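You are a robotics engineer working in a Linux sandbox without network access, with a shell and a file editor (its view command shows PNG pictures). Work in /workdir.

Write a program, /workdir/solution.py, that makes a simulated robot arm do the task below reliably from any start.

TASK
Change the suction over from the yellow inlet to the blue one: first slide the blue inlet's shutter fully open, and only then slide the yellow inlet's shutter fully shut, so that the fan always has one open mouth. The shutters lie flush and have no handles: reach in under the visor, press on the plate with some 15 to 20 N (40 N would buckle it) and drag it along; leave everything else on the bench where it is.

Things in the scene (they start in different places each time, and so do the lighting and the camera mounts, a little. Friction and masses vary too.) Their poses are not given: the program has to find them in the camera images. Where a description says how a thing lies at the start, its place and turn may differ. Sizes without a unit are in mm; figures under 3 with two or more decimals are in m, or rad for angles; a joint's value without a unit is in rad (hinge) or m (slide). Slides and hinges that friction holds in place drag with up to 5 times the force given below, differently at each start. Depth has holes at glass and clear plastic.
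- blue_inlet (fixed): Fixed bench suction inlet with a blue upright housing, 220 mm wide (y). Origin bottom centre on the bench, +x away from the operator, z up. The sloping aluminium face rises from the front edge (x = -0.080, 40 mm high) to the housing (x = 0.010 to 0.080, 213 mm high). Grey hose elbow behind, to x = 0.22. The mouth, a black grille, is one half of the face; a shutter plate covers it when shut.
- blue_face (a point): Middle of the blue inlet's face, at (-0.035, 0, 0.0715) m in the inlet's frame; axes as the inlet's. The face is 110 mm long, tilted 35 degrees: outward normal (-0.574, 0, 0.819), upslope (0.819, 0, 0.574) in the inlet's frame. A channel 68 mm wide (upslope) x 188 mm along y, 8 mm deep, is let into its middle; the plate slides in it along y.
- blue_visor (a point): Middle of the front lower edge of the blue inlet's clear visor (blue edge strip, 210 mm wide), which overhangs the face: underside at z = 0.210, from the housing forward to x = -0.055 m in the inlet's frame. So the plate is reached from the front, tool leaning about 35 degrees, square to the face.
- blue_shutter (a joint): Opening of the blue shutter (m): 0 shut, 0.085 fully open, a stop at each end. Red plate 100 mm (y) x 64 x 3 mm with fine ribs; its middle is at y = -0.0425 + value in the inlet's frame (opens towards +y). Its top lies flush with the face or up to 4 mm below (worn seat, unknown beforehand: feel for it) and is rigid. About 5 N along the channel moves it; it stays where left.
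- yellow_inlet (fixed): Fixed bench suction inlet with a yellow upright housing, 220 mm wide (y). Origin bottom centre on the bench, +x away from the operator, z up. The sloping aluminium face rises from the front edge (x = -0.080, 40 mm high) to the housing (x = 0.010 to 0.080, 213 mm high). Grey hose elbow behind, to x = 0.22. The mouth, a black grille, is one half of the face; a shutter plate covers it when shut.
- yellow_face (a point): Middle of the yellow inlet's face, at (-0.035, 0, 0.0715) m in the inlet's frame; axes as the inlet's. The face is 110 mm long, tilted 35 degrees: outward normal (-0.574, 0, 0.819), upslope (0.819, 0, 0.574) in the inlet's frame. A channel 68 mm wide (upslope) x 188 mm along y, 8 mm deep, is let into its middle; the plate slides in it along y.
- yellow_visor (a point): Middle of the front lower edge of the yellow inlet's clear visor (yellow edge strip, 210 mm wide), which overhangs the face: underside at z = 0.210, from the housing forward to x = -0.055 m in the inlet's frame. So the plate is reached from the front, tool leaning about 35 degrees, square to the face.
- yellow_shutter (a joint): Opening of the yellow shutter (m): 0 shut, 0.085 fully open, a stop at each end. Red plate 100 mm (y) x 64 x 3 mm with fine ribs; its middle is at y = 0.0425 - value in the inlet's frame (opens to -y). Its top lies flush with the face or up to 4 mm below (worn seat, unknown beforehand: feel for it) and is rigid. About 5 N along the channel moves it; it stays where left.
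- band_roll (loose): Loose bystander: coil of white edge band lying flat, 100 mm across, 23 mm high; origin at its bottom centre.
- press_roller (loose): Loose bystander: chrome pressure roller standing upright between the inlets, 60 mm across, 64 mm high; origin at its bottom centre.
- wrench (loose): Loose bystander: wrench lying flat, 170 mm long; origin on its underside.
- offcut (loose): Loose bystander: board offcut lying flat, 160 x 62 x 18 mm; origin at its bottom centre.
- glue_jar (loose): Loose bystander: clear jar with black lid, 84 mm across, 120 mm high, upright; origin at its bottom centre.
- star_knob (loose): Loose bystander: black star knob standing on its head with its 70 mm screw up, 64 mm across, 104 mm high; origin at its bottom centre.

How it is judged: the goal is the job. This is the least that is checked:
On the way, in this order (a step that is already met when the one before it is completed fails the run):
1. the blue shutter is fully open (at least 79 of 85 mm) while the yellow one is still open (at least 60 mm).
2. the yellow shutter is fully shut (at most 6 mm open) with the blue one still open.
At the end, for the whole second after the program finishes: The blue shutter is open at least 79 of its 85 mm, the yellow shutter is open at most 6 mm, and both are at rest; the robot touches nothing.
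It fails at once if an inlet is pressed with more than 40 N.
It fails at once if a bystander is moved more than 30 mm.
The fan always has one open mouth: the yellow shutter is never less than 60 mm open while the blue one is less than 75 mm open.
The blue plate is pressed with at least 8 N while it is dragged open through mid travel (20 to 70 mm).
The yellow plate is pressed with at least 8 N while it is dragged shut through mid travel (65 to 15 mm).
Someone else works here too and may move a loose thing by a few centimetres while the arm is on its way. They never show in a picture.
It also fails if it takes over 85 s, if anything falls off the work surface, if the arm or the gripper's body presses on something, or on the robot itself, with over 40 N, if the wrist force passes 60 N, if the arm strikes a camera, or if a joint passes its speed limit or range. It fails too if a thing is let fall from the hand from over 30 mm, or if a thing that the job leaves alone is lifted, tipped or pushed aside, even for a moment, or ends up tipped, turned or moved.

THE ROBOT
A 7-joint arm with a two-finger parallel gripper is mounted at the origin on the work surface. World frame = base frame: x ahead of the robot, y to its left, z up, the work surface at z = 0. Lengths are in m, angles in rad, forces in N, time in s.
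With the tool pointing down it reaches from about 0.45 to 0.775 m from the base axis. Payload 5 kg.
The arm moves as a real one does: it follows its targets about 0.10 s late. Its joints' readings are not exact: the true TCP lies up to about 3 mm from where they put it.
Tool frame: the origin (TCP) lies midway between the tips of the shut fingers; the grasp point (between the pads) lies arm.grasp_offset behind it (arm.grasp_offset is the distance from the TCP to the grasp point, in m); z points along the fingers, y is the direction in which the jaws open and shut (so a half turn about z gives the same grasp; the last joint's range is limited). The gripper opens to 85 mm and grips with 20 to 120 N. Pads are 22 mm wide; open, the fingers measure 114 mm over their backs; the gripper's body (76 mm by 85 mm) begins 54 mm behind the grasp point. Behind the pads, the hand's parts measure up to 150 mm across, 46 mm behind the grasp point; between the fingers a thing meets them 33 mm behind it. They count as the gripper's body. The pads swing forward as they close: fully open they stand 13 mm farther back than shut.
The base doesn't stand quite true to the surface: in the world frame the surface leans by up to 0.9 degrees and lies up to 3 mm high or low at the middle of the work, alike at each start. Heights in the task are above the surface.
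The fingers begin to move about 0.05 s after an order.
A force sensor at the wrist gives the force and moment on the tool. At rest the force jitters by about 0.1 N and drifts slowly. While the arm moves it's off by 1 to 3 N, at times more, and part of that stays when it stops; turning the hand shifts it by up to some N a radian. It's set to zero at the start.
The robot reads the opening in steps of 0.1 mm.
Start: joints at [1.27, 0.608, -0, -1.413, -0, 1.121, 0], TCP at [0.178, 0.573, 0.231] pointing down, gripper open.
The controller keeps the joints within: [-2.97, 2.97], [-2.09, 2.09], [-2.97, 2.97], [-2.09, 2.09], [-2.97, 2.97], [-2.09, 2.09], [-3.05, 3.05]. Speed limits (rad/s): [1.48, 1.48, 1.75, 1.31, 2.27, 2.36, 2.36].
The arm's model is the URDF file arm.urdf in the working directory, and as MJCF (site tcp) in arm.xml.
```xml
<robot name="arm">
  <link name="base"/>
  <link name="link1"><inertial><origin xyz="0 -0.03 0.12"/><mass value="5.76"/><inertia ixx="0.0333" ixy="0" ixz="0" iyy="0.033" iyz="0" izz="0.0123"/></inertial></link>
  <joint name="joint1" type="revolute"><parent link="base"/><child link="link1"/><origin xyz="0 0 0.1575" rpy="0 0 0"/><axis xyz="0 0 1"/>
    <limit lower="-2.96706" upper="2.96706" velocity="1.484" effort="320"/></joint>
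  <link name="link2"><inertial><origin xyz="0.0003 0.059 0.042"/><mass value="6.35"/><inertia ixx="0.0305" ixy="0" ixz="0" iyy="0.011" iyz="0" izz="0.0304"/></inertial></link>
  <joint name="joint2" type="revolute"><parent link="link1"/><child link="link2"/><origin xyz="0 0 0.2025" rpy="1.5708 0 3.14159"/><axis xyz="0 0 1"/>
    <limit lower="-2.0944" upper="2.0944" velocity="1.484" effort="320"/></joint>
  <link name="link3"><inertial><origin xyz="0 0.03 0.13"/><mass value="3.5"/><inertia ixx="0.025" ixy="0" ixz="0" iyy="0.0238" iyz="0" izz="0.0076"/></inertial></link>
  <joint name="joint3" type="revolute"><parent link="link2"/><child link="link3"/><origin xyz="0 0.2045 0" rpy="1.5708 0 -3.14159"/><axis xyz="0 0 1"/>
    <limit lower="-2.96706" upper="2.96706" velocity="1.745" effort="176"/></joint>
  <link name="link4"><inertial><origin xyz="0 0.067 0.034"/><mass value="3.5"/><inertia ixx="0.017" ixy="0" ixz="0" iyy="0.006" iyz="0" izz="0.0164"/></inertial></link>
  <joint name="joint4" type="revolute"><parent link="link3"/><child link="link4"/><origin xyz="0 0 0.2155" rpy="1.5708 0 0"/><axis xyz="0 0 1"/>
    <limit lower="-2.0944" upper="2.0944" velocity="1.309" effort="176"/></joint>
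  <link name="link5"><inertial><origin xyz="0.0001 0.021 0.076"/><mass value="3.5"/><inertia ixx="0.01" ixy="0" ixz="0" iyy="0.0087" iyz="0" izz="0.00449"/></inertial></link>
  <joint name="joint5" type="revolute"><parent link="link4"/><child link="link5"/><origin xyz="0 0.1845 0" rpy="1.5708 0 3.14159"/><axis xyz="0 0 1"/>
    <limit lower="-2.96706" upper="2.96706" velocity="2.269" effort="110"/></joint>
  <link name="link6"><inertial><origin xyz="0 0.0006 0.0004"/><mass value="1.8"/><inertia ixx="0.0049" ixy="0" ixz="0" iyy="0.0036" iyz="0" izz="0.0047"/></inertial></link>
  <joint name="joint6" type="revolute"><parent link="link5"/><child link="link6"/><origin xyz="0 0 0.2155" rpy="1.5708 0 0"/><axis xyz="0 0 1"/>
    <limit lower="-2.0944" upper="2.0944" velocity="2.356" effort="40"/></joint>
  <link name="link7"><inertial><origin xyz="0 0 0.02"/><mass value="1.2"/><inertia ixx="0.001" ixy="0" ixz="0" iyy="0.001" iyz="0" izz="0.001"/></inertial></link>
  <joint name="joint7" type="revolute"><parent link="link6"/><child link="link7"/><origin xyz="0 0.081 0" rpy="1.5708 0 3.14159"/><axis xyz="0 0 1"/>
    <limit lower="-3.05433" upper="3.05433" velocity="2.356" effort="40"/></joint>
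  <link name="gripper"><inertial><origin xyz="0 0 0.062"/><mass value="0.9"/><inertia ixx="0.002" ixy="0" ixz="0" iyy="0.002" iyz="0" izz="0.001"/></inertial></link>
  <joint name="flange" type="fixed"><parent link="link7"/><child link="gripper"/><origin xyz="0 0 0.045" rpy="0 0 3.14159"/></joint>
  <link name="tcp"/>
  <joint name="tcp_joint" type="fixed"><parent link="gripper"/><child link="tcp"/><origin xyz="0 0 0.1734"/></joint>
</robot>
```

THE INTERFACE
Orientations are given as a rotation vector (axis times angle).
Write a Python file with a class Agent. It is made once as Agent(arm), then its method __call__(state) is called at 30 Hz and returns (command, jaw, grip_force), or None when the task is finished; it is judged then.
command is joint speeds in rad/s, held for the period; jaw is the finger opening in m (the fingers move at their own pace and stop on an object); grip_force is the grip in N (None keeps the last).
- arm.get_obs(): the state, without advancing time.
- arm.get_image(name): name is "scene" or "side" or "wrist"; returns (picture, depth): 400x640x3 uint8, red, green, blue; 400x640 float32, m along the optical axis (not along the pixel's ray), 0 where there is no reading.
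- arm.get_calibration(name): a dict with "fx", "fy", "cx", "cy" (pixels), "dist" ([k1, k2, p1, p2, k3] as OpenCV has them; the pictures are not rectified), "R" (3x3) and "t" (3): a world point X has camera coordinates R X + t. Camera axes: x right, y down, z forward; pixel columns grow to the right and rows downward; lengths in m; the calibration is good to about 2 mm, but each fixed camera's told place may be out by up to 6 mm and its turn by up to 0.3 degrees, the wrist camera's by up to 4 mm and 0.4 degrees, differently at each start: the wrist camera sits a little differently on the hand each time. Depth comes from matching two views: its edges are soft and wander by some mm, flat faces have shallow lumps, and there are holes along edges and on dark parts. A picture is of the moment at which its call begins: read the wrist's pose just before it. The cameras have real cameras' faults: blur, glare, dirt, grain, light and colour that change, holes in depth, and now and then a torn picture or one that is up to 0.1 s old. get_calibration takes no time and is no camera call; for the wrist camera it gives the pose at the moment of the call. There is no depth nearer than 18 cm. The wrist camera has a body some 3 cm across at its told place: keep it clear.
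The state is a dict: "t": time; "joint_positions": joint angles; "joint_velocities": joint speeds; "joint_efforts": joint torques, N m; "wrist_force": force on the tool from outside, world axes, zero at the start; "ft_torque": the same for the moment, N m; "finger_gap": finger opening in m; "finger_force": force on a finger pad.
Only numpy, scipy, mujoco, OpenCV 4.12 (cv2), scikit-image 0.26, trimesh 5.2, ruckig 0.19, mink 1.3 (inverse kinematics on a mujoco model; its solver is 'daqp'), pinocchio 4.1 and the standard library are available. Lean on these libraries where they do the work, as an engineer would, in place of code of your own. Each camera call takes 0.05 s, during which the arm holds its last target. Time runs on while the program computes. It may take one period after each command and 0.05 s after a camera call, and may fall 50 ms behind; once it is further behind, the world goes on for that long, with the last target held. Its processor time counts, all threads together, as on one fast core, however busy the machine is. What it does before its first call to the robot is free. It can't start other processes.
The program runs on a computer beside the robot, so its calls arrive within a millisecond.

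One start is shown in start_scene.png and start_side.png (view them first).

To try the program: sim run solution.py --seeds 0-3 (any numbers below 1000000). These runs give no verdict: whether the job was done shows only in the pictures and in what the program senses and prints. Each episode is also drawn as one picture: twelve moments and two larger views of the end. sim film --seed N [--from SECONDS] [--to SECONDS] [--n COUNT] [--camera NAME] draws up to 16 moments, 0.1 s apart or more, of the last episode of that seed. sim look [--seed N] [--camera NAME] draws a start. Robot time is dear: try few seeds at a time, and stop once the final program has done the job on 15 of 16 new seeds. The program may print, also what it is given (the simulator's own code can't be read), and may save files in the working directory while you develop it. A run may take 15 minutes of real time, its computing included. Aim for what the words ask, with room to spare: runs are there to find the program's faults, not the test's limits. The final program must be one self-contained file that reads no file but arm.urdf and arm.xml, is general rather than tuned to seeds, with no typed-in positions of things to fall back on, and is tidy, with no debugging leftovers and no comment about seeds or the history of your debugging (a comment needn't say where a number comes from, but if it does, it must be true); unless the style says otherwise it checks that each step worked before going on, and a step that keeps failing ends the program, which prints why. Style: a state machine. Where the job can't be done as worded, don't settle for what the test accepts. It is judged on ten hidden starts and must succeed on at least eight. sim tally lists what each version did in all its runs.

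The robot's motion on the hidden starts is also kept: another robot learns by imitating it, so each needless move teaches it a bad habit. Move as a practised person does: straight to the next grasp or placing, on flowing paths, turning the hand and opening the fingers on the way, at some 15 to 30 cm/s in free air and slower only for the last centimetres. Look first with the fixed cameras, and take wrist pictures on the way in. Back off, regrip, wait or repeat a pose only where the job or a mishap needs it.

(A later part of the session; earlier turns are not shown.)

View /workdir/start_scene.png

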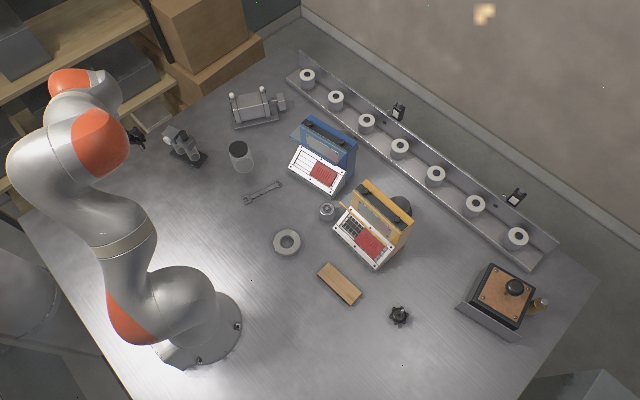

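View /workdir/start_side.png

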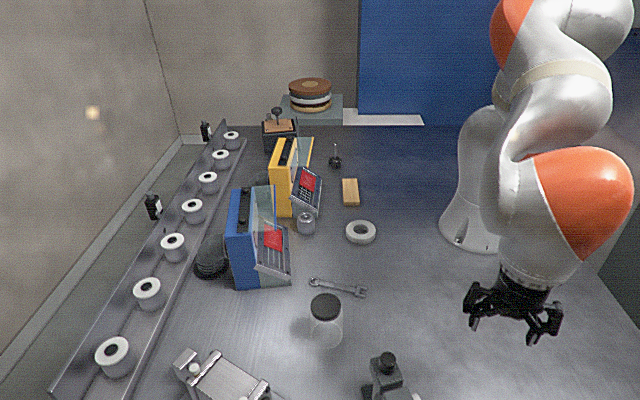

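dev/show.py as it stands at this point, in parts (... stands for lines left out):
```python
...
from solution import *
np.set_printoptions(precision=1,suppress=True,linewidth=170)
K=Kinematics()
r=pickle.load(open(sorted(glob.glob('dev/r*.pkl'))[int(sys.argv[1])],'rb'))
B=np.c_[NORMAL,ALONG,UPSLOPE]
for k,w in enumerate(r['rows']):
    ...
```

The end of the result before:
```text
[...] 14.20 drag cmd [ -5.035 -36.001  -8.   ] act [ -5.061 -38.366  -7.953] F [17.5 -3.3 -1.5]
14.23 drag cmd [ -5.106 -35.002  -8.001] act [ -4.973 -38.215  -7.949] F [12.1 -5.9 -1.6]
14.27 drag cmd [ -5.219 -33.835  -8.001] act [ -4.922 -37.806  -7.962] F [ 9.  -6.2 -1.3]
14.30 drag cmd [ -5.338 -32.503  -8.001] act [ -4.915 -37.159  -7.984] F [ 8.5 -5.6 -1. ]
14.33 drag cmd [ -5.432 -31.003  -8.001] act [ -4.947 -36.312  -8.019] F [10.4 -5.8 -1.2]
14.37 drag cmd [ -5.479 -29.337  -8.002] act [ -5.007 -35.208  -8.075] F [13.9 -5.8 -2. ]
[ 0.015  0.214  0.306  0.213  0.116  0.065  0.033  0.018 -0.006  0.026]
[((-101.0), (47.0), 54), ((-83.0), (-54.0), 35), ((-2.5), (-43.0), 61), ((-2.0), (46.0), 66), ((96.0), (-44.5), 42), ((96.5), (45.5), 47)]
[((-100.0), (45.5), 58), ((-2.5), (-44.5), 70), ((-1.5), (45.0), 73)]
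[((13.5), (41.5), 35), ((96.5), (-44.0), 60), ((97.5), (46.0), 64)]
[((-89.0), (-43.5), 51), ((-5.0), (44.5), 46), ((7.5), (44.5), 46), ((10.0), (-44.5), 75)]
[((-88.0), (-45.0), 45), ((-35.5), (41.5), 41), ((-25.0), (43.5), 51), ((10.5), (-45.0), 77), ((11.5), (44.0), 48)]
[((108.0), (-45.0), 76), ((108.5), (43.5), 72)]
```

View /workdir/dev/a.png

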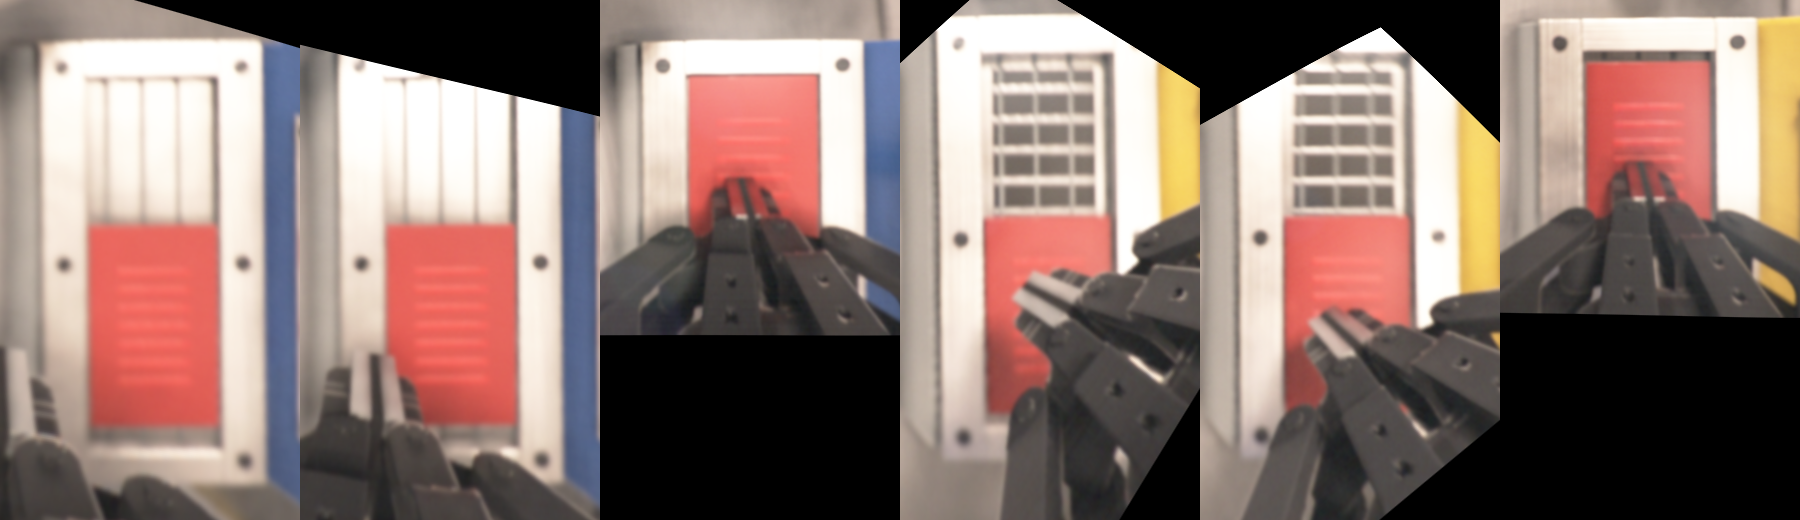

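```bash
cd /workdir; python3 - <<'E'
s=open('solution.py').read()
def rep(a,b):
    global s
    assert a in s,a
    s=s.replace(a,b)
def between(a,b,new):
    global s
    i=s.index(a);j=s.index(b,i) if b else len(s);s=s[:i]+new+s[j:]
between("# Motion and contact.","class Failure",'''# Motion.
CRUISE_SPEED = 0.28
ACCELERATION = 0.6
TOUCH_SPEED = 0.005
DRAG_SPEED = 0.05
CREEP_SPEED = 0.008                        # into the plate's stop
STANDOFF = 0.006                           # feeling for the plate begins this far above it
LOOK_DISTANCES = (0.12, 0.07, 0.04)        # wrist pictures on the way in; the last only if in doubt

# Contact.
PRESS_BELOW = 0.008                        # the fingers press this far downslope of the plate's middle
PRESS_BEHIND = 0.012                       # and this far behind it
PRESS_FORCE = 17.5
FIRM_FORCE = 19.5                          # for a stiff plate
LAST_RESORT_FORCE = 27.0                   # never more, even if the fingers are seen to slip
OVERLOAD = 36.0
CONTACT_FORCE = 2.5
STOP_FORCE = 3.5                           # rise over the sliding drag that marks the stop
BUMP_FORCE = 14.0
GRIP_FORCE = 40.0
STIFFNESS = 50e3                           # N/m, fingertips on the plate
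UNFOLLOWED = np.array([0.98, 0.77, 0.46, 0.25, 0.13, 0.07, 0.04])   # share of a step, 1, 2, ... periods on
END_TOLERANCE = 0.003
TRIES = 3


''')
rep("KEEP_OUT = [","""RECESS = 0.004                             # the plate's top lies at most this far below the face
SCREWS = [(y, u) for y in (-0.099, 0.0, 0.099) for u in (-0.0445, 0.0445)]   # on the face: y, upslope
KEEP_OUT = [""")
rep("""    plate: float = -PLATE_END              # y of the plate's middle
""","""    plate: float = -PLATE_END              # y of the plate's middle
    recess: float = 0.0                    # of the plate's top below the face
""")
rep("+ height * NORMAL)","+ (height - self.recess) * NORMAL)")
between("    def colours_at","def surface_distance",'''    def face_picture(self, inlet, along, across, height=0.0):
        """The picture resampled on the inlet's face (rows along, columns upslope); black if unseen."""
        grid = inlet.world(FACE + height * NORMAL + along[:, None, None] * ALONG + across[:, None] * UPSLOPE)
        seen = grid.reshape(-1, 3) @ self.rotation.T + self.shift
        pixels = cv2.projectPoints(seen, np.zeros(3), np.zeros(3), self.lens, self.distortion)[0]
        pixels = pixels.reshape(*grid.shape[:2], 2).astype(np.float32)
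        return cv2.remap(cv2.blur(self.picture, (3, 3)), pixels, None, cv2.INTER_LINEAR).astype(np.float32)


''')
rep("""    below_face = (points - FACE) @ NORMAL < 0
    in_housing = (points[:, 0] > PROFILE[3, 0]) & (points[:, 2] < PROFILE[3, 1])
    across[(abs(points[:, 0]) < PROFILE[4, 0]) & (below_face | in_housing) & (points[:, 2] < PROFILE[3, 1])] *= -1
""","""    behind_front = ((points - FACE) @ NORMAL < 0) | (points[:, 0] > PROFILE[3, 0])
    across[behind_front & (abs(points[:, 0]) < PROFILE[4, 0]) & (points[:, 2] < PROFILE[4, 1])] *= -1
""")
rep("def fit_inlet(inlet, points, gates, count):\n    \"\"\"Fit the inlet's shape, and the bench round it, to a cloud.  Returns it and the share that fits.\"\"\"",
'''def fit_inlet(inlet, points, gates, count, sideways):
    """Fit the inlet's shape, and the bench round it, to a cloud.  Returns it and the share that fits.

    A cloud taken from in front says little about the inlet's y: then `sideways` is false.
    """
    def moved(step):
        return inlet.moved(inlet.axes @ np.r_[step[0], step[3] if sideways else 0, step[1]], step[2])
''')
rep("local = inlet.moved(step[:3], step[3]).local(sample)","local = moved(step).local(sample)")
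rep("""    local = inlet.local(points)
    near = (abs(local[:, 0] + 0.02) < 0.10) & (abs(local[:, 1]) < HALF_WIDTH + 0.025) & (local[:, 2] < 0.235)
""","""    rest = np.zeros(4 if sideways else 3)
    local = inlet.local(points)
    near = ((abs(local[:, 0] + 0.02) < 0.10) & (local[:, 2] < 0.235)
            & (abs(local[:, 1]) < HALF_WIDTH + (0.025 if sideways else -0.015)))
""")
s=s.replace("np.zeros(4), points","rest, points")
rep("""        step = least_squares(misfit, np.zeros(4), args=(sample,), loss="soft_l1", f_scale=0.0015,
                             x_scale=[0.01, 0.01, 0.01, 0.1], ftol=1e-3, max_nfev=8).x
        inlet = inlet.moved(step[:3], step[3])
""","""        inlet = moved(least_squares(misfit, rest, args=(sample,), loss="soft_l1", f_scale=0.0015,
                                    x_scale="jac", ftol=1e-3, max_nfev=8).x)
""")
rep("""        inlet, fitting = fit_inlet(inlet.moved(-HOUSING_X * inlet.axes[:, 0], 0), points, (0.025, 0.012), 2500)
""","""        inlet = inlet.moved(-HOUSING_X * inlet.axes[:, 0], 0)
        inlet, fitting = fit_inlet(inlet, points, (0.025, 0.012), 2500, sideways=True)
""")
between("def plate_position","# ------------------------------------------------------------------"+"----------- planning",'''def align_to_screws(view, inlet):
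    """The inlet shifted along y to match the dark screws on its face; None if two are not seen."""
    cell, reach, play, ring = 0.001, 20, 7, 6
    along = cell * np.arange(-128, 129)
    spots = {}
    for side in {u for _, u in SCREWS}:
        grey = view.face_picture(inlet, along, side + cell * np.arange(-play - ring, play + ring + 1)).max(2)
        grey = cv2.blur(grey, (3, 3))
        circle = cv2.circle(np.zeros((2 * ring + 1,) * 2, np.uint8), (ring, ring), ring, 1)
        around = cv2.erode(grey, circle)
        darkness = np.maximum((around - grey) / (around + 40), 0)[:, ring:-ring]
        spots[side] = cv2.GaussianBlur(cv2.dilate(darkness, np.ones((1, 3))), (0, 0), 1.0)
    rows = [int(np.argmin(abs(along - y))) for y, _ in SCREWS]
    votes = np.array([spots[u][row - reach:row + reach + 1] for row, (_, u) in zip(rows, SCREWS)])
    total = votes.sum(0)
    row, column = np.unravel_index(np.argmax(total), total.shape)
    if np.sum(votes[:, row, column] > 0.05) < 2:
        return None
    return inlet.moved(inlet.axes @ ALONG * (row - reach) * cell, 0)


def plate_position(view, inlet):
    """The y of the plate's middle, from its leading edge; None if that edge is not seen."""
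    cell, window = 0.0005, 14
    along = np.arange(-0.02, 0.12, cell)
    colour = view.face_picture(inlet, along, np.linspace(-0.024, 0.024, 13), -inlet.recess)
    red, other = colour[..., 0], np.maximum(colour[..., 1], colour[..., 2])
    redness = np.median((red - other) / (red + other + 20), axis=1)
    drop = np.convolve(redness, np.r_[-np.ones(window), np.ones(window)] / window, "valid")
    edge = np.argmax(drop) + window
    if drop.max() < 0.05 or np.mean(red[edge + window // 2] > 0) < 0.7:
        return None
    return along[edge] - cell / 2 - PLATE_HALF


def sight_inlet(view, inlet):
    """The inlet and its plate as a wrist picture shows them; None if it does not."""
    points = view.cloud(stride=6)[0]
    inlet, fitting = fit_inlet(inlet, points, (0.02, 0.008), 900, sideways=False)
    if fitting < 0.7:
        return None
    inlet = align_to_screws(view, inlet) or inlet
    offsets = inlet.local(points) - FACE - inlet.plate * ALONG
    on_plate = (abs(offsets @ ALONG) < 0.03) & (abs(offsets @ UPSLOPE) < 0.022) & (abs(offsets @ NORMAL) < 0.01)
    if on_plate.sum() > 20:
        inlet = replace(inlet, recess=np.clip(-np.median(offsets[on_plate] @ NORMAL), 0, RECESS))
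    plate = plate_position(view, inlet)
    return inlet if plate is None else replace(inlet, plate=plate)


''')
rep("is STANDOFF above the face","is STANDOFF above the plate")
rep("it meets these along the normal.","it meets their faces steeply.")
rep("""        lack = np.c_[crowding(positions, axes, inlets), floor - positions[:, 2], 0.3 * (abs(joints) - PLAN_RANGE)]
        return np.c_[joints, positions, axes[:, :, 0], axes[:, :, 2], np.linalg.norm(np.maximum(lack, 0), axis=1)]
""","""        lack = [crowding(positions, axes, inlets), floor - positions[:, 2], 0.3 * (abs(joints) - PLAN_RANGE)]
        for inlet, end in zip((leaving, arriving), ends):
            if inlet:
                offsets = (positions - end) @ inlet.axes
                aside = np.hypot(offsets @ ALONG, offsets @ UPSLOPE)
                cone = aside * (1 - (aside / 0.14) ** 2) - offsets @ NORMAL
                lack.append(np.where(np.arange(len(joints)) % len(basis) < steps, cone, 0))
        violation = np.linalg.norm(np.maximum(np.column_stack(lack), 0), axis=1)
        return np.c_[joints, positions, axes[:, :, 0], axes[:, :, 2], violation]
""")
rep("""    def features(joints):
        \"\"\"Per row: 7 joint angles, 3 TCP coordinates, 6 tool axis components, 1 violation.\"\"\"
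""","""    def features(joints, on_path):
        \"\"\"Per row: 7 joint angles, 3 TCP coordinates, 6 tool axis components, 1 violation.\"\"\"
""")
rep("lack.append(np.where(np.arange(len(joints)) % len(basis) < steps, cone, 0))","lack.append(cone * on_path)")
rep("    ends = np.array([kin","    travelled = np.arange(steps + extra) < steps\n    ends = np.array([kin")
rep("features(basis @ control(values))","features(basis @ control(values), travelled)")
rep("features(nudged.reshape(-1, 7))","features(nudged.reshape(-1, 7), np.tile(travelled, 8))")
rep("features(joints)[:, violation]","features(joints, True)[:, violation]")
between("    angle, place, turn","    def control",'''    angle, place, turn, roll, violation = slice(0, 7), slice(7, 10), slice(10, 16), slice(10, 13), slice(16, 17)
    effort = np.linalg.qr(np.vstack([5 * np.diff(rows[:steps], 1, 0), 40 * np.diff(rows[:steps], 2, 0)]))[1]
    firm = 10 if arriving else 0.2
    terms = [(0.15 * effort, angle, 0), (effort, place, 0), (25 * rows, violation, 0),
             (0.7 * np.diff(rows[steps - 1:], 1, 0), angle, 0),
             (60 * rows[steps - 1:], place, 60 * np.array([position for position, _ in goals])),
             (firm * rows[steps - 1:], turn, firm * np.array([np.r_[a[:, 0], a[:, 2]] for _, a in goals])),
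             (0.4 * rows[steps - 10:steps], roll, 0.4 * goals[0][1][:, 0])]

''')
rep("ftol=3e-3, max_nfev=40","ftol=1e-3, max_nfev=50")
rep("""        joints += smoothstep(np.linspace(0, 1, 200))[:, None] * (kinematics.towards(joints[-1], *goals[0], 4) - joints[-1])
""","""        remainder = kinematics.towards(joints[-1], *goals[0], periods=4) - joints[-1]
        joints += np.outer(smoothstep(np.linspace(0, 1, len(joints))), remainder)
""")
rep("""        self.speed = min(self.speed + ACCELERATION * DT, CRUISE_SPEED, self.final_speed + 3.0 * self.remaining)
""","""        braking = self.final_speed + min(np.sqrt(1.4 * ACCELERATION * self.remaining), 4.5 * self.remaining)
        self.speed = min(self.speed + ACCELERATION * DT, CRUISE_SPEED, braking)
""")
between("# ---------------------------------------------------------------------- the state",None,'''# ---------------------------------------------------------------------- the state machine

class Agent:
    """locate -> (approach -> touch -> drag -> ease -> check) for each inlet -> withdraw.

    Each state is a method, run once a period, that may move self.joints (the joint targets)
    and may enter another state.  A check that finds the plate short of its stop leads back to
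    drag, or to approach for a fresh hold.  A Failure ends the job, after leaving the plate.
    """

    def __init__(self, arm):
        self.kinematics = Kinematics()
        self.arm = arm
        self.joints = np.array(arm.get_obs()["joint_positions"])
        self.inlets, self.current, self.tries = [], 0, 0
        self.press_wanted = PRESS_FORCE
        self.forces = deque(maxlen=9)
        self.enter(self.locate)

    def __call__(self, observation):
        self.measured = np.array(observation["joint_positions"])
        self.forces.append(np.array(observation["wrist_force"]))
        self.ticks += 1
        before = self.joints
        try:
            self.state()
        except Failure as failure:
            self.give_up(failure)
        if self.state is None:
            return None
        speeds = np.clip((self.joints - before) / DT, -JOINT_SPEED, JOINT_SPEED)
        self.joints = before + speeds * DT
        return speeds, 0.0, GRIP_FORCE

    def enter(self, state):
        self.state, self.ticks = state, 0

    def retry(self, trouble):
        self.tries += 1
        if self.tries > TRIES:
            raise Failure(trouble)
        print(f"Trying again: {trouble}")

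    def give_up(self, failure):
        print(f"Giving up in state '{self.state.__name__}': {failure}")
        at_plate = self.state in (self.touch, self.drag, self.ease, self.check)
        self.enter(None)
        if at_plate:
            with suppress(Failure):
                self.start_withdrawal()

    @property
    def inlet(self):
        return self.inlets[self.current]

    @inlet.setter
    def inlet(self, inlet):
        self.inlets[self.current] = inlet

    # -- fingertips on the plate

    def contact_forces(self):
        """How hard the fingers press on the plate, pull it along and push it upslope."""
        force = (self.forces[-1] - self.force_zero) @ self.inlet.axes
        return force @ NORMAL, -force @ ALONG, -force @ UPSLOPE

    def fingers_along(self):
        return self.inlet.local(self.kinematics.position(self.measured)) @ ALONG

    def step(self, inward, along=0.0, upslope=0.0):
        """Move the fingertips' target by these distances, relative to the face."""
        self.inward_steps = np.r_[inward, self.inward_steps[:-1]]
        inward += self.fall * along
        self.tip = self.tip + self.inlet.axes @ (along * ALONG + upslope * UPSLOPE - inward * NORMAL)
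        self.joints = self.kinematics.towards(self.joints, self.tip, self.axes)

    def press(self, along=0.0, gain=0.6):
        """Step along, regulating the force that will result once the arm has caught up."""
        press, pull, across = self.contact_forces()
        if np.hypot(press, pull) > OVERLOAD + self.press_wanted - PRESS_FORCE:
            self.step(-0.001)
            raise Failure(f"too much force on the {self.inlet.name} inlet")
        lacking = (self.press_wanted - press) / STIFFNESS - UNFOLLOWED @ self.inward_steps
        self.fall = np.clip(self.fall + 2.5e4 * lacking * max(along, 0), -0.04, 0.04)
        self.step(np.clip(gain * lacking, -0.001, TOUCH_SPEED * DT), along,
                  -(across - np.clip(across, -2, 2)) * 1e-5)
        if (self.inlet.local(self.tip) - FACE) @ NORMAL < -0.016:
            raise Failure(f"the fingers have lost the {self.inlet.name} plate")

    def press_harder(self):
        self.press_wanted = min(max(self.press_wanted + 3.5, FIRM_FORCE), LAST_RESORT_FORCE)
        print(f"The fingers slip on the {self.inlet.name} plate: pressing with {self.press_wanted:.1f} N")

    # -- transitions

    def start_approach(self, leaving):
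        self.axes = working_attitude(self.inlet, self.inlets)
        goals = [(hover_point(self.inlet, plate, self.axes), self.axes)
                 for plate in np.linspace(self.inlet.plate, PLATE_END, 3)]
        joints = plan_path(self.kinematics, self.joints, goals, self.inlets, leaving, self.inlet)
        self.path = Path(self.kinematics, joints, TOUCH_SPEED)
        self.looks, self.sightings = list(LOOK_DISTANCES), []
        self.enter(self.approach)

    def start_shift(self):
        """Lift the fingers a little and set them over their place on the plate again."""
        hover = hover_point(self.inlet, self.inlet.plate, self.axes)
        lift = 0.012 * self.inlet.axes @ NORMAL
        arc = BSpline([0] * 4 + [1] * 4, [self.tip, self.tip + lift, hover + lift, hover], 3)
        joints = [self.joints]
        for position in arc(np.linspace(0, 1, 40)[1:]):
            joints.append(self.kinematics.towards(joints[-1], position, self.axes))
        self.path, self.looks = Path(self.kinematics, np.array(joints), TOUCH_SPEED), []
        self.enter(self.approach)

    def start_touch(self):
        self.tip = self.kinematics.position(self.joints)
        self.inward_steps = np.full(len(UNFOLLOWED), self.path.speed * DT)
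        self.fall = 0.0                    # how the plate is found to fall away per metre dragged
        self.felt = False
        self.enter(self.touch)

    def start_drag(self):
        self.drag_start = self.fingers_along()
        self.hold = self.inlet.plate - self.drag_start      # from the fingers to the plate's middle
        self.speed, self.pulls, self.next_look = 0.0, deque(maxlen=16), 0.022
        self.enter(self.drag)

    def start_withdrawal(self):
        outside = self.kinematics.position(self.joints) + self.inlet.axes @ [-0.075, 0, 0.06]
        joints = plan_path(self.kinematics, self.joints, [(outside, self.axes)], self.inlets, self.inlet)
        self.path = Path(self.kinematics, joints, 0.02)
        self.enter(self.withdraw)

    def look_closer(self):
        """Refine the inlet from a wrist picture and bend the path to suit."""
        self.looks.pop(0)
        seen = sight_inlet(View(self.arm, "wrist"), self.inlet)
        if seen is None:
            if not self.looks and not self.sightings:
                self.retry(f"the wrist camera does not show the {self.inlet.name} inlet")
                self.looks.append(np.inf)
                self.path.speed = 0.0
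            return
        # A late picture puts the face too far off, so the nearest sighting is believed.
        self.sightings.append(seen)
        heights = [other.press_point(0) @ seen.axes @ NORMAL for other in self.sightings]
        self.inlet = self.sightings[np.argmax(heights)]
        if len(heights) > 1 and np.ptp(heights) < 0.003:
            self.inlet, self.looks = seen, []
        hover = hover_point(self.inlet, self.inlet.plate, self.axes)
        self.path.shift_end(self.kinematics.towards(self.path.joints[-1], hover, self.axes, periods=4))

    # -- states

    def locate(self):
        """Find both inlets with the fixed cameras."""
        views = [View(self.arm, camera) for camera in ("scene", "side")]
        try:
            self.inlets = find_inlets(views)
        except Failure as failure:
            self.retry(str(failure))
            return
        for index, inlet in enumerate(self.inlets):
            plates = [plate_position(view, inlet) for view in views]
            plates = [plate for plate in plates if plate is not None]
            if plates:
                self.inlets[index] = replace(inlet, plate=np.clip(min(plates), -PLATE_END, PLATE_END))
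        self.tries = 0
        self.start_approach(leaving=None)

    def approach(self):
        """Travel to just above the plate, looking on the way in."""
        distance = np.linalg.norm(self.kinematics.position(self.path.joints[-1])
                                  - self.kinematics.position(self.joints))
        if self.looks and distance < self.looks[0]:
            self.look_closer()
        self.force_zero = np.median(self.forces, axis=0)
        settled = self.ticks > self.forces.maxlen
        if self.path.remaining == 0 or (settled and distance < 0.008 and self.contact_forces()[0] > 2 * CONTACT_FORCE):
            self.start_touch()
            self.touch()
        elif settled and np.linalg.norm(self.contact_forces()) > BUMP_FORCE:
            raise Failure(f"the hand met something on its way to the {self.inlet.name} inlet")
        else:
            self.joints = self.path.advance()

    def touch(self):
        """Feel for the plate and build up the pressure."""
        press = self.contact_forces()[0]
        if self.felt or press > CONTACT_FORCE:
            self.press(gain=0.6 if self.felt else 1.0)
            if self.felt and abs(press - self.press_wanted) < 2.0:
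                self.start_drag()
            self.felt = True
        else:
            self.force_zero += 0.1 * (self.forces[0] - self.force_zero) * (self.ticks > self.forces.maxlen)
            self.step(TOUCH_SPEED * DT)
        if self.ticks * DT * TOUCH_SPEED > STANDOFF + 0.014:
            raise Failure(f"the {self.inlet.name} plate is not to be felt")

    def drag(self):
        """Pull the plate along until its stop is felt, watching that the fingers do not slip."""
        fingers = self.fingers_along()
        if fingers - self.drag_start > self.next_look and fingers + self.hold < PLATE_END - 0.015:
            self.next_look = np.inf
            plate = plate_position(View(self.arm, "wrist"), self.inlet)
            if plate is not None and plate - fingers < self.hold - 0.007:
                self.inlet = replace(self.inlet, plate=plate)
                self.stopped = False
                self.enter(self.ease)
                return

        pull = self.contact_forces()[1]
        self.pulls.append(pull)
        sliding = np.median(self.pulls)
        if sliding > 0.75 * PRESS_FORCE:
            self.press_wanted = max(self.press_wanted, FIRM_FORCE)
        left = PLATE_END - fingers - self.hold
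        self.stopped = left < 0.008 and fingers - self.drag_start > 0.002 and pull > sliding + STOP_FORCE
        if self.stopped or left < -0.006 or pull > LAST_RESORT_FORCE + 2 or self.ticks * DT > 8:
            self.enter(self.ease)
            self.ease()
            return
        coasting = left - 0.125 * self.speed - 0.0025
        self.speed = min(self.speed + 0.12 * DT, DRAG_SPEED, CREEP_SPEED + 5 * max(coasting, 0))
        self.press(self.speed * DT)

    def ease(self):
        """Let the pull go, so that the fingers do not skid when they lift."""
        if self.ticks == 0 or not self.stopped:
            self.slack = self.inlet.local(self.tip) @ ALONG - self.fingers_along()
        self.press(-0.3 * self.slack if self.ticks < 3 else 0.0)
        if self.ticks >= 4:
            self.enter(self.check)

    def check(self):
        """See where the plate is, against the screws beside its stop; go on, or drag again."""
        view = View(self.arm, "wrist")
        aligned = align_to_screws(view, self.inlet)
        plate = plate_position(view, aligned or self.inlet)
        if plate is None:
            self.retry(f"the {self.inlet.name} plate is not to be seen")
            return
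        self.inlet = replace(aligned or self.inlet, plate=plate)
        short = PLATE_END - plate
        if (aligned and short < END_TOLERANCE) or (self.stopped and short < END_TOLERANCE + 0.002 * (not aligned)):
            print(f"The {self.inlet.name} shutter is at its stop")
            if self.inlet is self.inlets[-1]:
                self.start_withdrawal()
            else:
                leaving = self.inlet
                self.current, self.tries, self.press_wanted = self.current + 1, 0, PRESS_FORCE
                self.start_approach(leaving)
            return
        self.retry(f"the {self.inlet.name} plate is {1000 * short:.0f} mm short of its stop")
        hold = plate - self.fingers_along()
        if hold < self.hold - 0.003:
            self.press_harder()
        if hold < -0.02:
            self.start_shift()
        else:
            self.start_drag()

    def withdraw(self):
        """Lift off and come out from under the visor."""
        if self.path.remaining == 0:
            self.enter(None)
        else:
            self.joints = self.path.advance()
''')
rep("from dataclasses","from contextlib import suppress\nfrom dataclasses")
rep("""        if self.ticks == 0 or not self.stopped:
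            self.slack = self.inlet.local(self.tip) @ ALONG - self.fingers_along()
""","")
rep("""                self.stopped = False
                self.enter(self.ease)
                return
""","""                self.start_ease(stopped=False)
                return
""")
rep("""        self.stopped = left <""","""        stopped = left <""")
rep("""        if self.stopped or left < -0.006""","""        if stopped or left < -0.006""")
rep("""            self.enter(self.ease)
            self.ease()
            return
""","""            self.start_ease(stopped)
            return
""")
rep("""    def start_withdrawal""","""    def start_ease(self, stopped):
        self.stopped = stopped
        self.slack = self.inlet.local(self.tip) @ ALONG - self.fingers_along() - 0.1 * self.speed * (not stopped)
        self.enter(self.ease)
        self.ease()

    def start_withdrawal""")
rep("""                self.inlet = replace(self.inlet, plate=plate)
                self.start_ease""","""                self.start_ease""")
open('solution.py','w').write(s)
E
cat > dev/mc.py <<'E'
from off import *
import sys
rng=np.random.default_rng(int(sys.argv[1]));bad=0;S=[]
for k in range(int(sys.argv[2])):
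    while 1:
        ys=[rng.uniform(.13,.29),-rng.uniform(.13,.29)]
        if ys[0]-ys[1]>.3:break
    rng.shuffle(ys)
    inl=[Inlet(n,np.array([rng.uniform(.555,.71),y,0]),np.eye(3),rng.uniform(-.0425,-.025)).moved(0,rng.uniform(-.38,.3)) for n,y in zip('by',ys)]
    try:
        P,Q,V,E,cr=sim(inl,False);S.append([max(cr),max(E),(abs(V)/JOINT_SPEED).max(),abs(Q[:,3]).max(),abs(Q[:,6]).max(),len(Q),abs(np.diff(V,axis=0)).max()*30])
        if max(E)>.001 or S[-1][2]>1:print('odd',[np.r_[i.origin[:2],i.yaw] for i in inl],np.array(S[-1]))
    except Failure as e:bad+=1;print(e,[np.r_[i.origin[:2],i.yaw] for i in inl])
print(bad,np.percentile(S,[50,95,100],axis=0))
E
cat > dev/vis.py <<'E'
from off import *
class P:
    def __init__(s,p):s.p=p
    def get_calibration(s,n):return s.p[2]
    def get_image(s,n):return s.p[3]
for f in sorted(glob.glob('dev/r*.pkl'))[int(sys.argv[1]):]:
  r=pickle.load(open(f,'rb'));R=r['rows']
  for p in r['pics'][2:]:
    v=View(P(p),'w');I=Inlet(*R[p[1]-1]['inlet']);t=time.process_time()
    st=R[p[1]]['state']
    s=sight_inlet(v,I) if st=='approach' else I;t=time.process_time()-t
    a=align_to_screws(v,I)
    print(st,I.name,'%.3f'%t,s and ((s.origin-I.origin)@I.axes*1000,round(s.yaw-I.yaw,3),round(s.recess*1000,1),round(s.plate*1000,1)),a and ((a.origin-I.origin)@I.axes[:,1]*1000,plate_position(v,a)))
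E
export OMP_NUM_THREADS=1 OPENBLAS_NUM_THREADS=1; python3 dev/vis.py 0| sed 's/np.float64//g'; python3 dev/off.py; for i in 1 2 3 4; do python3 dev/mc.py $i 60 > dev/mc$i.txt & done; wait; cat dev/mc?.txt
```

```text
approach blue 0.019 (array([ 7.308, -9.   , -3.551]), (0.001), (0.0), (-30.7)) ((-6.999999999999995), (-0.03074999999999997))
approach blue 0.017 (array([-5.863,  3.   ,  4.722]), (-0.001), (0.0), (-31.2)) ((0.0), (-0.029749999999999967))
check blue 0.000 (array([0., 0., 0.]), (0.0), 0.0, (-33.5)) ((-2.0000000000000075), (0.044250000000000095))
approach yellow 0.014 (array([ 1.192, -3.   ,  1.966]), (0.019), (2.9), (-38.7)) ((-3.9999999999999947), (-0.03824999999999998))
approach yellow 0.012 (array([-0.033, 11.   ,  0.332]), (0.006), (3.7), (-40.2)) ((10.000000000000005), (-0.03874999999999998))
check yellow 0.000 (array([0., 0., 0.]), (0.0), 0.0, (-28.5)) ((9.0), (0.04025000000000009))
0.13 [array([ 0.638,  0.234,  0.004, -0.195, -0.033, -0.025]), array([ 0.641, -0.167, -0.001,  0.051, -0.041, -0.021])]
  t [0.06 0.1  0.1 ] ang [35.  0. 35.  0.] short [0.004 0.006 0.   ] len [0.59 0.63 0.1 ] err 0.0000 v [0.7 0.6 0.3 0.5 0.3 0.4 0.5] q [1.27 0.88 0.53 2.04 0.52 1.12 1.87] 376
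0.11 [array([ 0.651,  0.178,  0.004, -0.212, -0.034, -0.027]), array([ 0.621, -0.22 , -0.   , -0.381, -0.041, -0.027])]
  t [0.06 0.12 0.17] ang [35.  0. 35. -0.] short [0.005 0.005 0.   ] len [0.64 0.57 0.1 ] err 0.0000 v [0.6 0.5 0.6 0.5 0.3 0.5 0.7] q [1.27 0.86 0.54 2.05 0.87 1.12 0.91] 370
0.12 [array([ 0.629, -0.186,  0.003,  0.135, -0.043, -0.036]), array([ 0.6  ,  0.221,  0.005, -0.003,  9.   , -0.031])]
  t [0.08 0.22 0.17] ang [35.  0. 34. -4.] short [0.007 0.008 0.   ] len [0.96 0.47 0.1 ] err 0.0000 v [0.8 0.6 0.5 0.4 0.4 0.5 0.5] q [1.27 0.9  0.71 2.05 0.36 1.13 2.3 ] 409
0.11 [array([ 0.669, -0.195, -0.001,  0.16 , -0.038, -0.026]), array([ 0.683,  0.221,  0.002, -0.053, -0.033, -0.033])]
  t [0.1  0.09 0.16] ang [35. -0. 35. -0.] short [0.007 0.005 0.001] len [0.99 0.44 0.1 ] err 0.0000 v [0.7 0.5 0.5 0.4 0.3 0.2 0.5] q [1.27 0.96 0.78 2.04 0.8  1.12 2.69] 404
0.11 [array([ 0.555, -0.167, -0.001, -0.079, -0.03 , -0.02 ]), array([ 0.634,  0.154,  0.001, -0.163, -0.037, -0.032])]
  t [0.1  0.21 0.11] ang [35. 24. 35.  0.] short [0.006 0.011 0.001] len [0.9  0.45 0.1 ] err 0.0000 v [0.8 0.6 0.6 0.4 0.4 0.6 0.7] q [1.38 1.02 0.83 2.04 0.34 1.16 2.7 ] 425
0.11 [array([ 0.662,  0.177,  0.002, -0.107, -0.032, -0.03 ]), array([ 0.633, -0.238, -0.003, -0.261, -0.039, -0.029])]
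  t [0.07 0.11 0.13] ang [35.  0. 35.  0.] short [0.005 0.005 0.001] len [0.66 0.61 0.1 ] err 0.0000 v [0.7 0.5 0.5 0.5 0.2 0.5 0.4] q [1.27 0.85 0.47 2.04 0.97 1.12 1.05] 375
0.11 [array([ 0.593,  0.16 ,  0.005, -0.019, -0.042, -0.034]), array([ 0.674, -0.25 ,  0.002, -0.097, -0.026, -0.023])]
  t [0.08 0.13 0.1 ] ang [ 34. -16.  35.  -0.] short [0.006 0.005 0.   ] len [0.63 0.62 0.1 ] err 0.0000 v [0.7 0.6 0.4 0.5 0.3 0.4 0.4] q [1.3  0.9  0.72 2.04 0.5  1.12 1.82] 383
0.11 [array([ 0.615,  0.213,  0.005,  0.181, -0.038, -0.034]), array([ 0.699, -0.156,  0.002, -0.025, -0.029, -0.029])]
  t [0.09 0.1  0.15] ang [35.  0. 35. -0.] short [0.007 0.004 0.   ] len [0.63 0.58 0.1 ] err 0.0000 v [0.7 0.5 0.4 0.5 0.3 0.5 0.4] q [1.27 0.86 0.36 2.05 0.27 1.12 2.01] 369
0.11 [array([ 0.69 , -0.193, -0.003,  0.011, -0.035, -0.014]), array([ 0.682,  0.206,  0.002,  0.119, -0.03 , -0.021])]
  t [0.06 0.07 0.13] ang [35. -0. 35.  0.] short [0.007 0.002 0.   ] len [0.98 0.39 0.1 ] err 0.0000 v [0.6 0.5 0.3 0.6 0.4 0.3 0.4] q [1.27 0.93 0.54 2.04 0.56 1.12 1.67] 389
0.11 [array([ 0.627, -0.143,  0.001, -0.041, -0.04 , -0.027]), array([ 0.68 ,  0.177,  0.004,  0.055, -0.036, -0.027])]
  t [0.08 0.12 0.11] ang [34. -0. 35.  0.] short [0.008 0.003 0.   ] len [0.91 0.34 0.1 ] err 0.0000 v [0.6 0.5 0.2 0.4 0.4 0.6 0.5] q [1.27 0.82 0.43 2.04 0.31 1.15 2.17] 374
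0.11 [array([ 0.637,  0.186,  0.007, -0.135, -0.037, -0.022]), array([ 0.654, -0.227,  0.002,  0.154, -0.043, -0.02 ])]
  t [0.07 0.13 0.12] ang [35.  0. 35. -0.] short [0.005 0.005 0.   ] len [0.63 0.66 0.1 ] err 0.0000 v [0.7 0.6 0.5 0.5 0.3 0.4 0.6] q [1.27 0.93 0.57 2.04 0.55 1.12 2.72] 384
0.11 [array([ 0.602, -0.155,  0.001, -0.061, -0.029, -0.021]), array([ 0.624,  0.223,  0.004, -0.122, -0.032, -0.028])]
  t [0.08 0.16 0.18] ang [34. 12. 35.  0.] short [0.007 0.007 0.   ] len [0.91 0.42 0.1 ] err 0.0000 v [0.8 0.6 0.4 0.4 0.5 0.5 0.5] q [1.27 0.9  0.74 2.04 0.3  1.15 2.47] 407
0.12 [array([ 0.594, -0.181,  0.004, -0.007, -0.043, -0.023]), array([ 0.651,  0.236,  0.006, -0.103, -0.041, -0.025])]
  t [0.09 0.16 0.17] ang [34.  8. 35. -0.] short [0.009 0.005 0.001] len [0.95 0.49 0.1 ] err 0.0000 v [0.7 0.6 0.4 0.3 0.2 0.5 0.5] q [1.33 0.95 1.11 2.04 0.71 1.26 1.94] 417
0.12 [array([ 0.596,  0.189,  0.003, -0.129, -0.036, -0.032]), array([ 0.639, -0.193,  0.   , -0.289, -0.036, -0.024])]
  t [0.06 0.07 0.16] ang [34. -6. 35.  0.] short [0.006 0.006 0.001] len [0.6  0.59 0.1 ] err 0.0000 v [0.6 0.6 0.3 0.5 0.3 0.5 0.5] q [1.27 0.85 0.63 2.04 0.51 1.12 1.36] 365
0.12 [array([ 0.674, -0.224, -0.002,  0.137, -0.028, -0.027]), array([ 0.632,  0.15 ,  0.003,  0.109, -0.028, -0.03 ])]
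  t [0.07 0.11 0.16] ang [35.  0. 35.  0.] short [0.008 0.007 0.   ] len [1.02 0.43 0.1 ] err 0.0000 v [0.6 0.6 0.3 0.4 0.3 0.6 0.6] q [1.27 0.94 0.48 2.05 0.36 1.13 2.7 ] 402
0.12 [array([ 0.64 , -0.28 , -0.   , -0.033, -0.027, -0.025]), array([ 0.598,  0.212,  0.005,  0.22 , -0.025, -0.03 ])]
there is no clear way past the visor
0.11 [array([ 0.644,  0.266,  0.004, -0.196, -0.036, -0.025]), array([ 0.66 , -0.228, -0.002, -0.164, -0.041,  9.   ])]
  t [0.07 0.11 0.17] ang [35.  0. 35.  0.] short [0.004 0.006 0.   ] len [0.57 0.71 0.1 ] err 0.0000 v [0.6 0.6 0.4 0.5 0.2 0.3 0.2] q [1.27 0.91 0.51 2.04 0.71 1.12 1.3 ] 376
0.13 [array([ 0.611,  0.166,  0.009, -0.127, -0.046, -0.038]), array([ 0.602, -0.191,  0.006,  0.065, -0.032, -0.026])]
  t [0.17 0.1  0.17] ang [35. -6. 34.  2.] short [0.004 0.006 0.005] len [0.63 0.58 0.1 ] err 0.0000 v [0.7 0.6 0.4 0.5 0.3 0.6 0.6] q [1.27 0.84 0.65 2.05 0.6  1.12 2.7 ] 387
there is no clear way past the visor [array([ 0.638, -0.251,  0.156]), array([ 0.602,  0.134, -0.289])]
there is no clear way past the visor [array([ 0.58 , -0.174, -0.029]), array([0.573, 0.217, 0.148])]
there is no clear way past the visor [array([ 0.668, -0.224, -0.075]), array([ 0.612,  0.203, -0.242])]
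there is no clear way past the visor [array([ 0.614, -0.188, -0.037]), array([0.558, 0.251, 0.281])]
there is no clear way past the visor [array([ 0.637, -0.18 ,  0.22 ]), array([0.587, 0.156, 0.149])]
5 [[  0.007   0.      0.721   2.042   1.965 394.     13.379]
 [  0.009   0.      0.781   2.049   2.705 433.3    33.664]
 [  0.01    0.      0.794   2.054   2.725 436.     37.509]]
there is no clear way past the visor [array([ 0.569, -0.178,  0.115]), array([ 0.584,  0.172, -0.193])]
there is no clear way past the visor [array([0.578, 0.235, 0.075]), array([ 0.621, -0.22 ,  0.278])]
there is no clear way past the visor [array([0.572, 0.177, 0.288]), array([ 0.624, -0.132, -0.347])]
there is no clear way past the visor [array([0.659, 0.16 , 0.21 ]), array([ 0.678, -0.203,  0.284])]
there is no clear way past the visor [array([ 0.6  , -0.161, -0.378]), array([ 0.696,  0.244, -0.241])]
there is no clear way past the visor [array([ 0.696, -0.256,  0.106]), array([0.592, 0.132, 0.127])]
there is no clear way past the visor [array([ 0.686, -0.264, -0.025]), array([ 0.595,  0.255, -0.229])]
there is no clear way past the visor [array([ 0.667, -0.141, -0.065]), array([ 0.592,  0.209, -0.298])]
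there is no clear way past the visor [array([ 0.575, -0.254,  0.244]), array([ 0.682,  0.282, -0.13 ])]
9 [[  0.007   0.      0.701   2.042   1.905 387.     13.609]
 [  0.009   0.      0.783   2.047   2.705 433.     31.205]
 [  0.01    0.      0.788   2.05    2.71  438.     38.408]]
there is no clear way past the visor [array([ 0.56 ,  0.205, -0.126]), array([ 0.569, -0.254,  0.253])]
there is no clear way past the visor [array([ 0.609, -0.186, -0.317]), array([0.64 , 0.193, 0.003])]
there is no clear way past the visor [array([ 0.634, -0.144,  0.072]), array([0.607, 0.243, 0.254])]
there is no clear way past the visor [array([ 0.7  , -0.253, -0.374]), array([0.565, 0.158, 0.196])]
there is no clear way past the visor [array([ 0.616, -0.232,  0.109]), array([0.567, 0.267, 0.216])]
there is no clear way past the visor [array([ 0.562, -0.234, -0.173]), array([0.595, 0.166, 0.023])]
there is no clear way past the visor [array([0.573, 0.164, 0.159]), array([ 0.558, -0.245,  0.263])]
there is no clear way past the visor [array([ 0.585, -0.189,  0.156]), array([ 0.659,  0.255, -0.023])]
there is no clear way past the visor [array([ 0.613, -0.172,  0.187]), array([0.578, 0.189, 0.106])]
there is no clear way past the visor [array([ 0.631,  0.149, -0.239]), array([ 0.562, -0.255,  0.204])]
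there is no clear way past the visor [array([ 0.596, -0.197,  0.098]), array([ 0.614,  0.184, -0.111])]
there is no clear way past the visor [array([ 0.555, -0.161,  0.253]), array([0.563, 0.186, 0.239])]
there is no clear way past the visor [array([ 0.573, -0.256, -0.342]), array([0.591, 0.243, 0.257])]
13 [[  0.007   0.      0.719   2.043   2.293 397.     13.965]
 [  0.009   0.      0.771   2.048   2.703 433.2    34.966]
 [  0.01    0.      0.79    2.051   2.731 438.     39.642]]
there is no clear way past the visor [array([ 0.694, -0.148,  0.187]), array([0.61 , 0.208, 0.144])]
there is no clear way past the visor [array([ 0.701, -0.256,  0.275]), array([0.591, 0.14 , 0.185])]
there is no clear way past the visor [array([ 0.657, -0.256,  0.045]), array([0.558, 0.231, 0.299])]
there is no clear way past the visor [array([ 0.651, -0.249,  0.23 ]), array([0.576, 0.25 , 0.225])]
odd [array([ 0.57 , -0.247, -0.153]), array([0.674, 0.24 , 0.251])] [  0.028   0.001   1.      2.045   1.625 422.     56.378]
there is no clear way past the visor [array([ 0.585, -0.182, -0.017]), array([0.668, 0.138, 0.158])]
there is no clear way past the visor [array([0.566, 0.275, 0.208]), array([ 0.688, -0.172,  0.159])]
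there is no clear way past the visor [array([ 0.604, -0.161, -0.276]), array([ 0.694,  0.245, -0.245])]
there is no clear way past the visor [array([ 0.613,  0.26 , -0.305]), array([ 0.575, -0.223, -0.111])]
there is no clear way past the visor [array([ 0.556, -0.138, -0.318]), array([ 0.619,  0.208, -0.319])]
9 [[  0.007   0.      0.713   2.041   2.162 399.     13.362]
 [  0.009   0.      0.785   2.045   2.703 434.5    36.439]
 [  0.033   0.001   1.      2.046   2.724 450.     56.378]]
```

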